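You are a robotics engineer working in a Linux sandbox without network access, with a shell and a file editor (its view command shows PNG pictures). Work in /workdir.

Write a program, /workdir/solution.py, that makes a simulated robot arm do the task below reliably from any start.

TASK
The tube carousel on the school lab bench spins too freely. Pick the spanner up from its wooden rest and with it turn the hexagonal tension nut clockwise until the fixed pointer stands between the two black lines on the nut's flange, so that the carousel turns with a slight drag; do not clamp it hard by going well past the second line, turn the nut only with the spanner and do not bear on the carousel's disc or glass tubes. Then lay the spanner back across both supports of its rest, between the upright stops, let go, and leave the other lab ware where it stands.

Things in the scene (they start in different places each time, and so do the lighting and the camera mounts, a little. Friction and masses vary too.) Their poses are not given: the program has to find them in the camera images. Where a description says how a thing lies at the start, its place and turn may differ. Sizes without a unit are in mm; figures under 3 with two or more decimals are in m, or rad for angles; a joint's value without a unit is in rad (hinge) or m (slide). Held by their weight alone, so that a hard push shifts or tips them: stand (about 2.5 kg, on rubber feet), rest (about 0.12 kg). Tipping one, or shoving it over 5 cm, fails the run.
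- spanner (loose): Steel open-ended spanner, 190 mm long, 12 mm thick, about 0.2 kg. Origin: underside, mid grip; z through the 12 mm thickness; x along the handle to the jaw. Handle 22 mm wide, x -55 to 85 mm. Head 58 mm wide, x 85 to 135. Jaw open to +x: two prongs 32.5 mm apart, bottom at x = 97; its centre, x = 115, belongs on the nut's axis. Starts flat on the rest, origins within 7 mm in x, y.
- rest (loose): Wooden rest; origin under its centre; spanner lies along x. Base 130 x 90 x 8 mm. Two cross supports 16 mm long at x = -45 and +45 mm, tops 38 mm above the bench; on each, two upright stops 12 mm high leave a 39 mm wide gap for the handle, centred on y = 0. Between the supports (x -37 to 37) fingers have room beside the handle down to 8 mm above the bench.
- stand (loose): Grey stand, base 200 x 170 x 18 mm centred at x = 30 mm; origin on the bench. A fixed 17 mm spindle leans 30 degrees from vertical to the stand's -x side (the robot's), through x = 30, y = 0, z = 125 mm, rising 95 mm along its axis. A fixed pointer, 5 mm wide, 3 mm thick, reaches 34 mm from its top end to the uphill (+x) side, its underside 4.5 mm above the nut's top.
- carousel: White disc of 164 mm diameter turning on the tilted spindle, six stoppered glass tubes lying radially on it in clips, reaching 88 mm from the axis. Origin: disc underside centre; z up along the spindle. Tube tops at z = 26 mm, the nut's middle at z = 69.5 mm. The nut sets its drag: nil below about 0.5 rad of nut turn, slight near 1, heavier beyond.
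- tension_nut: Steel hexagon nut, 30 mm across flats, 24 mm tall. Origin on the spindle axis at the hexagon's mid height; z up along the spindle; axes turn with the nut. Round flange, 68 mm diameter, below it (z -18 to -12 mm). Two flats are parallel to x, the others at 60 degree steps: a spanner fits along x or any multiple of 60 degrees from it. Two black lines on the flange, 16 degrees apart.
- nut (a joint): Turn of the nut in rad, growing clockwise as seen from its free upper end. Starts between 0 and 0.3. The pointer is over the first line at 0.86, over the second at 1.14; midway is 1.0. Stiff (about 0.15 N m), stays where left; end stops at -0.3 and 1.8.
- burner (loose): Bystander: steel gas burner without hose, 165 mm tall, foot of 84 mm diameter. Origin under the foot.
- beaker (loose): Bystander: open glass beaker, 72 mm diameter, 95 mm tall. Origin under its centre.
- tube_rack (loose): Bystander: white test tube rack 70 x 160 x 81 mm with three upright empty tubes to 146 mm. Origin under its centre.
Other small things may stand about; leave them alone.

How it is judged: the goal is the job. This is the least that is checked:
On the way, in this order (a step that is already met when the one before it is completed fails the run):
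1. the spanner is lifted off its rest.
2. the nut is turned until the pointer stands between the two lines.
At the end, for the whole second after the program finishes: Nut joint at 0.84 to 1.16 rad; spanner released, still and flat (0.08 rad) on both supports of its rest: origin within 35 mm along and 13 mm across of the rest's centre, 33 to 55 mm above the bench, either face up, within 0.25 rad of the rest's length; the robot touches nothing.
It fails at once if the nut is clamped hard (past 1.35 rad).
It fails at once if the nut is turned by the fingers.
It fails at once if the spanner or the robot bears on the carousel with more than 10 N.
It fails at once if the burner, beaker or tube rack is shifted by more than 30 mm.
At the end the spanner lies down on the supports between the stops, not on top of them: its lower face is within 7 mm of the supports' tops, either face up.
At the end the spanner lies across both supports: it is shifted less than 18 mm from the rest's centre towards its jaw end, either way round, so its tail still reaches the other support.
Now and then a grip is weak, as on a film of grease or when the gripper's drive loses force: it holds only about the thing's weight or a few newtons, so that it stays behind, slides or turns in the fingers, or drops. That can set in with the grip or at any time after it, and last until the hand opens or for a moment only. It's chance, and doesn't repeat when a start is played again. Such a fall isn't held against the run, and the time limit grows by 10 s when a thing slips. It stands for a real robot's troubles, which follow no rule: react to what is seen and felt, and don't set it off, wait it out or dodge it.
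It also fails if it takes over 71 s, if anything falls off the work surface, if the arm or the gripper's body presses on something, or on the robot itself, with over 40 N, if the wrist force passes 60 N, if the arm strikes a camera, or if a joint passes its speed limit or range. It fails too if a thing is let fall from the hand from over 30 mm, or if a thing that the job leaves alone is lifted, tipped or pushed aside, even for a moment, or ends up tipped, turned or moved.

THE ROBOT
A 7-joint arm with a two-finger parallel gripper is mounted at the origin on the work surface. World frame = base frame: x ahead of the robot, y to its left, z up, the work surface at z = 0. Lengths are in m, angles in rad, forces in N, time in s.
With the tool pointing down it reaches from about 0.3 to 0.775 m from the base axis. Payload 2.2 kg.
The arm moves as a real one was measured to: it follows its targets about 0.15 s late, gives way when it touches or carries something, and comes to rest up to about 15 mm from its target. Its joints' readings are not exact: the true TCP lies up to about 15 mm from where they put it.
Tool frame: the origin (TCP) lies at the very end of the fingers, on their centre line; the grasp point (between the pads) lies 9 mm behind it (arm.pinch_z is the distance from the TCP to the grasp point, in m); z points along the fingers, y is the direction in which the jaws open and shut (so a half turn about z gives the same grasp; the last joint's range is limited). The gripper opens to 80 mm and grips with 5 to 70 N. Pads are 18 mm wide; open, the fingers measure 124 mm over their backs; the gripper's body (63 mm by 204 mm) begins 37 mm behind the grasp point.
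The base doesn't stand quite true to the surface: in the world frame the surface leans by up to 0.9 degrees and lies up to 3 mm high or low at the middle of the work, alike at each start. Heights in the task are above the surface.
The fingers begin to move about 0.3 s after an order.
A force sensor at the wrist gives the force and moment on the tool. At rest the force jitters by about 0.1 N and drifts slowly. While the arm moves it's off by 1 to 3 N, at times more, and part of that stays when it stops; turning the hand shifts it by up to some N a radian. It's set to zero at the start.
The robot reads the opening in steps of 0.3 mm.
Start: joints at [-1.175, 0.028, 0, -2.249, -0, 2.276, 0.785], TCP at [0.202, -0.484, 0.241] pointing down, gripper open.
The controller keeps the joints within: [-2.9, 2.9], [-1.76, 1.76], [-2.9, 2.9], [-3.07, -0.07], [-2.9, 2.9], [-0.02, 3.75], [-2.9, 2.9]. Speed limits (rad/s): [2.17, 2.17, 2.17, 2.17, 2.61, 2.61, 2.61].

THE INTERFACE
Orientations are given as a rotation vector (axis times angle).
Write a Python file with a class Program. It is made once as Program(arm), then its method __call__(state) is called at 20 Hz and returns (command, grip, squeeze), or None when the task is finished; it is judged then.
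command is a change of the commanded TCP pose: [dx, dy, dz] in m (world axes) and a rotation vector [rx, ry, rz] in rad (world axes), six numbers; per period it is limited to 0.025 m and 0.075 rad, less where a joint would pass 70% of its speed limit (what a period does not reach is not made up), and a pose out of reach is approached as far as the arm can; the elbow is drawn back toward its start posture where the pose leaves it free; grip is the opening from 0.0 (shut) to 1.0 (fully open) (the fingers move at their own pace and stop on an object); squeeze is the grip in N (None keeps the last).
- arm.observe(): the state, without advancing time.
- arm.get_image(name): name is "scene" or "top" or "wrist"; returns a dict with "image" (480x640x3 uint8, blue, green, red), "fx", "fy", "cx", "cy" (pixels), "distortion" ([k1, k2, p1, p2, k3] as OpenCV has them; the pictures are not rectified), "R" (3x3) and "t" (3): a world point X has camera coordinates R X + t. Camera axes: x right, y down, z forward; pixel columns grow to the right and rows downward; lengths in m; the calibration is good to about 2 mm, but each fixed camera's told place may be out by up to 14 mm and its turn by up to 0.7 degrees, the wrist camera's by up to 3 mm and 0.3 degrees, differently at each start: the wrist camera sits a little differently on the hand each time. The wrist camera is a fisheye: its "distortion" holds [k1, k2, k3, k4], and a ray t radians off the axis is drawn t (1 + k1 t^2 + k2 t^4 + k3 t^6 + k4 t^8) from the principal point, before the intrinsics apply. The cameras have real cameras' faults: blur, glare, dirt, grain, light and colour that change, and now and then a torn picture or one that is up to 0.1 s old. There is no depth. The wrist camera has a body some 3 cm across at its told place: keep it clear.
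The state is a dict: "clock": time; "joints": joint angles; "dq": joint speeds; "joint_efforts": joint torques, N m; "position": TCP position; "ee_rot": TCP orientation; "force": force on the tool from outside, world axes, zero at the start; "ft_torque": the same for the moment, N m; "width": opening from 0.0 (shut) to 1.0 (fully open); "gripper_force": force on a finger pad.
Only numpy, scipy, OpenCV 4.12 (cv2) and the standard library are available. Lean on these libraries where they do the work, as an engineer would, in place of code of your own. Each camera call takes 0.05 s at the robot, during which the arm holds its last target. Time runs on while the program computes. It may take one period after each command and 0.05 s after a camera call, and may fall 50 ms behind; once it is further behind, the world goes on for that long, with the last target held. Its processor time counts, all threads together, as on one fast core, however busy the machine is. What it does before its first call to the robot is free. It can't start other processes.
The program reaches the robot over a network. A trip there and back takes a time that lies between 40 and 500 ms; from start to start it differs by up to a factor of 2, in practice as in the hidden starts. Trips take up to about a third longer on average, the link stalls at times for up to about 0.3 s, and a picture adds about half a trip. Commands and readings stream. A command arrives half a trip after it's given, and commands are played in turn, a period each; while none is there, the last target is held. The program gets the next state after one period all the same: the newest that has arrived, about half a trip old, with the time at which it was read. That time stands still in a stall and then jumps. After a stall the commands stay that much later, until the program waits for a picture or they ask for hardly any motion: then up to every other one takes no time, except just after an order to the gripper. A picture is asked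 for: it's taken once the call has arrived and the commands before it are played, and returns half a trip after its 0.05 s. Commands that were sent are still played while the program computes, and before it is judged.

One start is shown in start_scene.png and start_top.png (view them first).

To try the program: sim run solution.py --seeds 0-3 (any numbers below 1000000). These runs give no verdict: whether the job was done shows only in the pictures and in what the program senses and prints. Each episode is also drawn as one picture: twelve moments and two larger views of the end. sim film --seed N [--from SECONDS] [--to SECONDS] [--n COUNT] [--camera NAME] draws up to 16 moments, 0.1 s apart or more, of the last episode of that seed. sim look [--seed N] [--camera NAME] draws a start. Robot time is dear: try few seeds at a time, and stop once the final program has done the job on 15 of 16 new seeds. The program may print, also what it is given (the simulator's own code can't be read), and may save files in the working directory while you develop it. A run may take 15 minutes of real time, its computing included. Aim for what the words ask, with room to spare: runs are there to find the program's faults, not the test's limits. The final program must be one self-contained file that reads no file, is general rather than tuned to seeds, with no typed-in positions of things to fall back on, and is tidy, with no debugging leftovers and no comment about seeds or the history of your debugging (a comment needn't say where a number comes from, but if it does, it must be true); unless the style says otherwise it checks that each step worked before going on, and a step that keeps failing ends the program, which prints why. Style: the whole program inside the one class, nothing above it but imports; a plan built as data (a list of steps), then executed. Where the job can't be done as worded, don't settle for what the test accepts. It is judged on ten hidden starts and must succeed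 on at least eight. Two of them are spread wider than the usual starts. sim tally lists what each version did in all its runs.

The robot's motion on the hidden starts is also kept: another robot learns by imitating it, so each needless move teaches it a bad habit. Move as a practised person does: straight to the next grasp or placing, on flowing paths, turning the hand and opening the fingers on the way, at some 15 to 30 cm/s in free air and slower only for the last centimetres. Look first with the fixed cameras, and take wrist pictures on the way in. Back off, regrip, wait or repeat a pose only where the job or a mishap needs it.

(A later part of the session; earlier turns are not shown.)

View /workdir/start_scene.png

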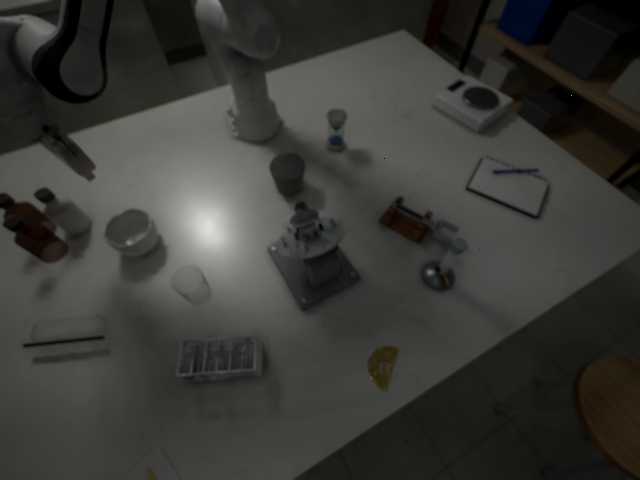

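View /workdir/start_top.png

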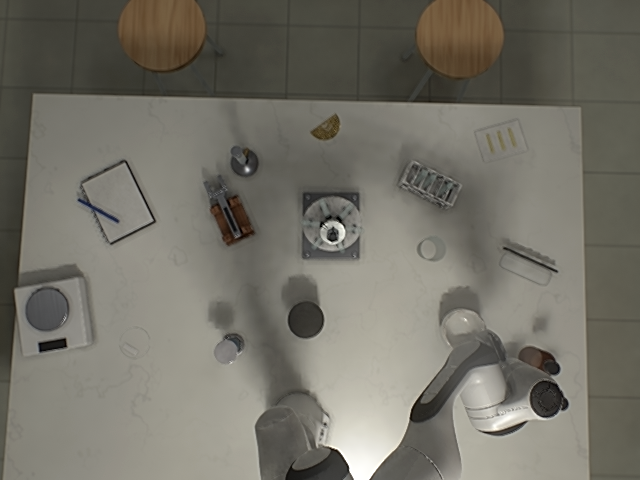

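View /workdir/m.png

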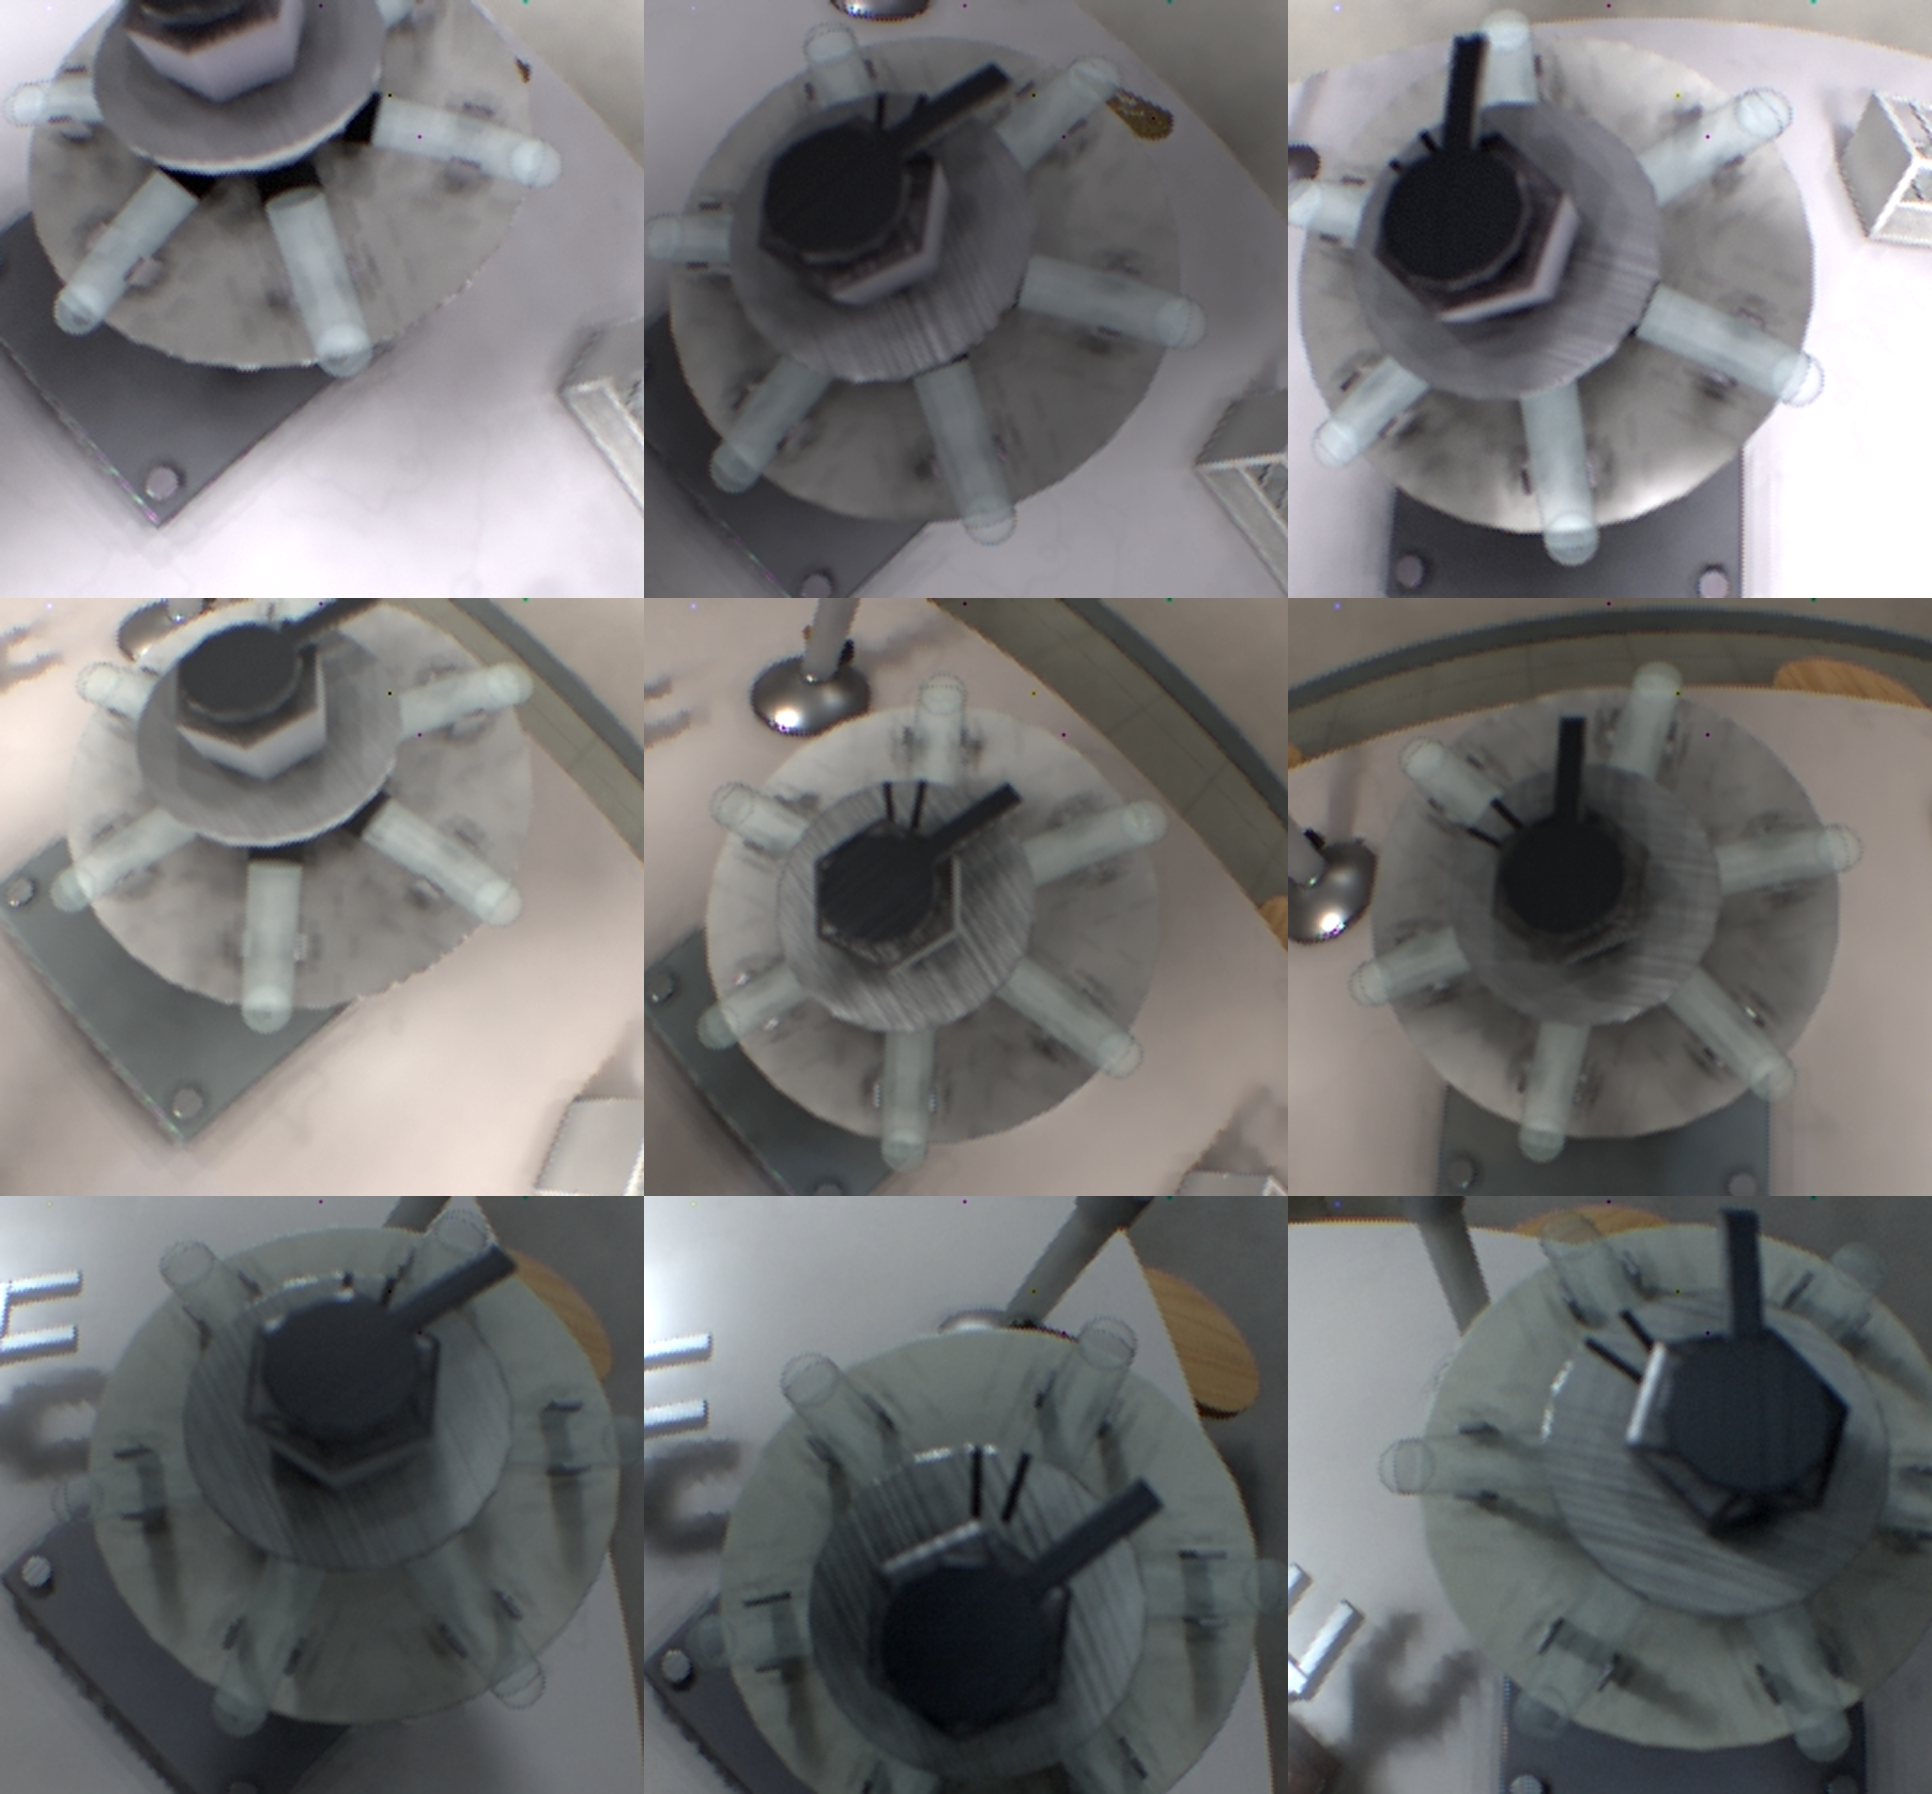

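```bash
cd /workdir; cat > kin.py <<'E'
import pickle,glob,numpy as np,cv2
from scipy.spatial.transform import Rotation as Ro
np.set_printoptions(precision=2,suppress=True,linewidth=200)
DH=[(0,.333,0),(0,0,-1),(0,.316,1),(.0825,0,1),(-.0825,.384,-1),(0,0,1),(.088,0,1)]
L=[]
for a,d,al in DH:
    T=np.eye(4);T[:3,:3]=Ro.from_rotvec([al*np.pi/2,0,0]).as_matrix();T[:3,3]=T[:3,:3]@[a,0,d];L.append(T)
TOOL=np.eye(4);TOOL[:3,:3]=Ro.from_rotvec([0,0,-np.pi/4]).as_matrix();TOOL[2,3]=.107+.1122
def fk(q):
    T=np.eye(4);F=[]
    for l,a in zip(L,q):
        c,s=np.cos(a),np.sin(a);T=T@l@np.array([[c,-s,0,0],[s,c,0,0],[0,0,1,0],[0,0,0,1]]);F.append(T)
    T=T@TOOL;F=np.array(F);z=F[:,:3,2]
    return T,np.vstack([np.cross(z,T[:3,3]-F[:,:3,3]).T,z.T])
Q0=np.array([-1.175,0.028,0,-2.249,0,2.276,0.785])
def step(q,G,w,lam=0.01,it=2):
    q0=q.copy()
    for i in range(it):
        T,J=fk(q);e=np.r_[G[:3,3]-T[:3,3],cv2.Rodrigues(G[:3,:3]@T[:3,:3].T)[0].ravel()]
        P=J.T@np.linalg.inv(J@J.T+lam**2*np.eye(6));q=q+P@e
        if i==0:
            n=np.linalg.svd(J)[2][-1];q=q+n*(n@(w*(Q0-q)))
    return q
if __name__=='__main__':
    Ds=[pickle.load(open(f,'rb'))['log'] for f in sorted(glob.glob('d/m_*'))]
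    st=Ds[0][200][0];print((fk(st['joints'])[0][:3,3]-st['position'])*1000)
    def res(w,show=0):
        R=[]
        for D,n in zip(Ds,(600,600,240,180)):
            q=D[0][0]['joints'];r=[]
            for i in range(min(n,len(D)-5)):
                q=step(q,D[i][1],w);r.append(q-D[i+5][0]['joints'])
                if show and i%50==0: print(i,q,r[-1])
            R+=r
        return np.ravel(R)
    for w in ([0,0,.05,0,0,0,0],[0,.05,.05,.05,.05,.05,0],[0,0,.05,0,.05,0,0]): print(w,res(np.array(w)).std())
    from scipy.optimize import least_squares
    o=least_squares(res,np.array([0,.02,.04,.02,.02,.02,0]),diff_step=None,max_nfev=12,loss='soft_l1',f_scale=.05);print(o.x.round(4).tolist(),res(o.x,1).std())
E
OMP_NUM_THREADS=1 python3 kin.py
```

```text
[-0. -0. -0.]
[0, 0, 0.05, 0, 0, 0, 0] 0.16063239454029035
[0, 0.05, 0.05, 0.05, 0.05, 0.05, 0] 0.11497482004839372
[0, 0, 0.05, 0, 0.05, 0, 0] 0.11542500044627158
0 [-1.18  0.03  0.   -2.25  0.    2.28  0.79] [ 0. -0. -0.  0.  0. -0.  0.]
50 [-0.44 -0.42  0.32 -2.51  0.15  2.1   0.58] [-0.03 -0.03  0.02 -0.02  0.03  0.01  0.  ]
100 [ 0.14  0.06  0.47 -2.58 -0.05  2.63  1.62] [-0.06  0.    0.06 -0.   -0.03  0.01  0.04]
150 [ 0.48 -0.19  0.18 -2.59  0.05  2.4   1.58] [ 0.   -0.03 -0.01 -0.03  0.03 -0.01 -0.03]
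200 [ 0.12 -0.48 -0.88 -2.96 -0.81  3.02  0.08] [ 0.05  0.04 -0.04  0.02 -0.04  0.04 -0.  ]
250 [ 0.74 -0.23 -1.43 -2.88 -0.46  3.3  -0.27] [ 0.03  0.01 -0.02 -0.    0.06  0.03 -0.05]
300 [ 0.65 -0.19 -1.18 -2.86 -0.29  3.27 -0.26] [ 0.    0.02  0.01  0.01  0.02  0.01 -0.01]
350 [ 0.63 -0.19 -1.14 -2.88 -0.2   3.28 -0.33] [ 0.02  0.01 -0.02  0.   -0.01  0.02  0.  ]
400 [ 0.65 -0.2  -1.13 -2.87 -0.07  3.27 -0.43] [ 0.    0.   -0.01 -0.   -0.01  0.01  0.  ]
450 [ 0.64 -0.2  -1.09 -2.87  0.03  3.27 -0.51] [ 0.05  0.01 -0.04  0.01  0.02  0.02 -0.02]
500 [ 0.72 -0.21 -0.96 -2.97  0.41  3.4  -0.08] [ 0.03  0.01 -0.02 -0.01  0.02  0.03  0.03]
0 [-1.18  0.03  0.   -2.25 -0.    2.28  0.79] [-0. -0. -0. -0.  0. -0.  0.]
50 [-0.45 -0.34  0.31 -2.44  0.12  2.11  0.53] [-0.02  0.01  0.03 -0.    0.02  0.02  0.01]
100 [ 0.11  0.29  0.26 -2.24 -0.13  2.52  1.01] [-0.01  0.    0.01  0.   -0.02  0.01  0.03]
150 [ 0.3   0.07  0.08 -2.28 -0.01  2.35  0.93] [ 0.04 -0.02 -0.04 -0.04  0.03 -0.   -0.03]
200 [ 0.56  0.28  0.01 -2.19 -0.35  2.95  0.39] [ 0.08  0.02 -0.09  0.02  0.03  0.03 -0.06]
250 [ 0.65  0.48 -0.06 -2.04 -0.33  3.03  0.32] [-0.    0.01  0.    0.01 -0.02  0.02  0.01]
300 [ 0.73  0.52 -0.09 -1.92 -0.27  2.95  0.32] [-0.03  0.01  0.03  0.02 -0.06 -0.04  0.04]
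350 [ 0.77  0.52 -0.12 -1.93 -0.23  2.96  0.3 ] [-0.03 -0.    0.03  0.01 -0.04 -0.03  0.02]
400 [ 0.78  0.52 -0.14 -1.92 -0.18  2.95  0.26] [-0.01 -0.    0.01  0.   -0.02 -0.02  0.02]
450 [ 0.8   0.52 -0.15 -1.93 -0.15  2.95  0.24] [ 0.01  0.01 -0.01  0.01  0.01 -0.02 -0.01]
500 [ 1.09  0.54 -0.35 -1.99  0.04  3.    0.8 ] [ 0.05  0.01 -0.05 -0.01  0.07  0.03  0.02]
0 [-1.18  0.03  0.   -2.25 -0.    2.28  0.79] [ 0.  0. -0.  0. -0.  0.  0.]
50 [-0.46 -0.33  0.34 -2.43  0.12  2.11  0.62] [-0.03  0.01  0.02  0.01  0.02  0.    0.01]
100 [ 0.17  0.43  0.26 -2.01 -0.16  2.43  1.56] [-0.01  0.    0.01  0.   -0.01  0.01  0.03]
150 [ 0.37  0.24  0.07 -2.05 -0.02  2.29  1.49] [ 0.03 -0.02 -0.04 -0.04  0.03  0.01 -0.03]
200 [ 0.18 -0.12 -0.49 -2.74 -0.5   3.11  0.33] [ 0.15  0.02 -0.19 -0.01 -0.06  0.07 -0.04]
0 [-1.18  0.03  0.   -2.25  0.    2.28  0.79] [-0. -0. -0. -0.  0.  0. -0.]
50 [-0.46 -0.36  0.31 -2.46  0.12  2.11  0.55] [-0.03 -0.    0.02 -0.01  0.02  0.02  0.01]
100 [ 0.04  0.18  0.28 -2.41 -0.09  2.58  1.17] [-0.01 -0.    0.01  0.   -0.02  0.01  0.04]
150 [ 0.26 -0.06  0.09 -2.44  0.01  2.38  1.11] [ 0.04 -0.01 -0.04 -0.04  0.02  0.01 -0.02]
[-0.0038, 0.0246, 0.0246, 0.0476, -0.0011, 0.0132, 0.0018] 0.056207341107221157
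```

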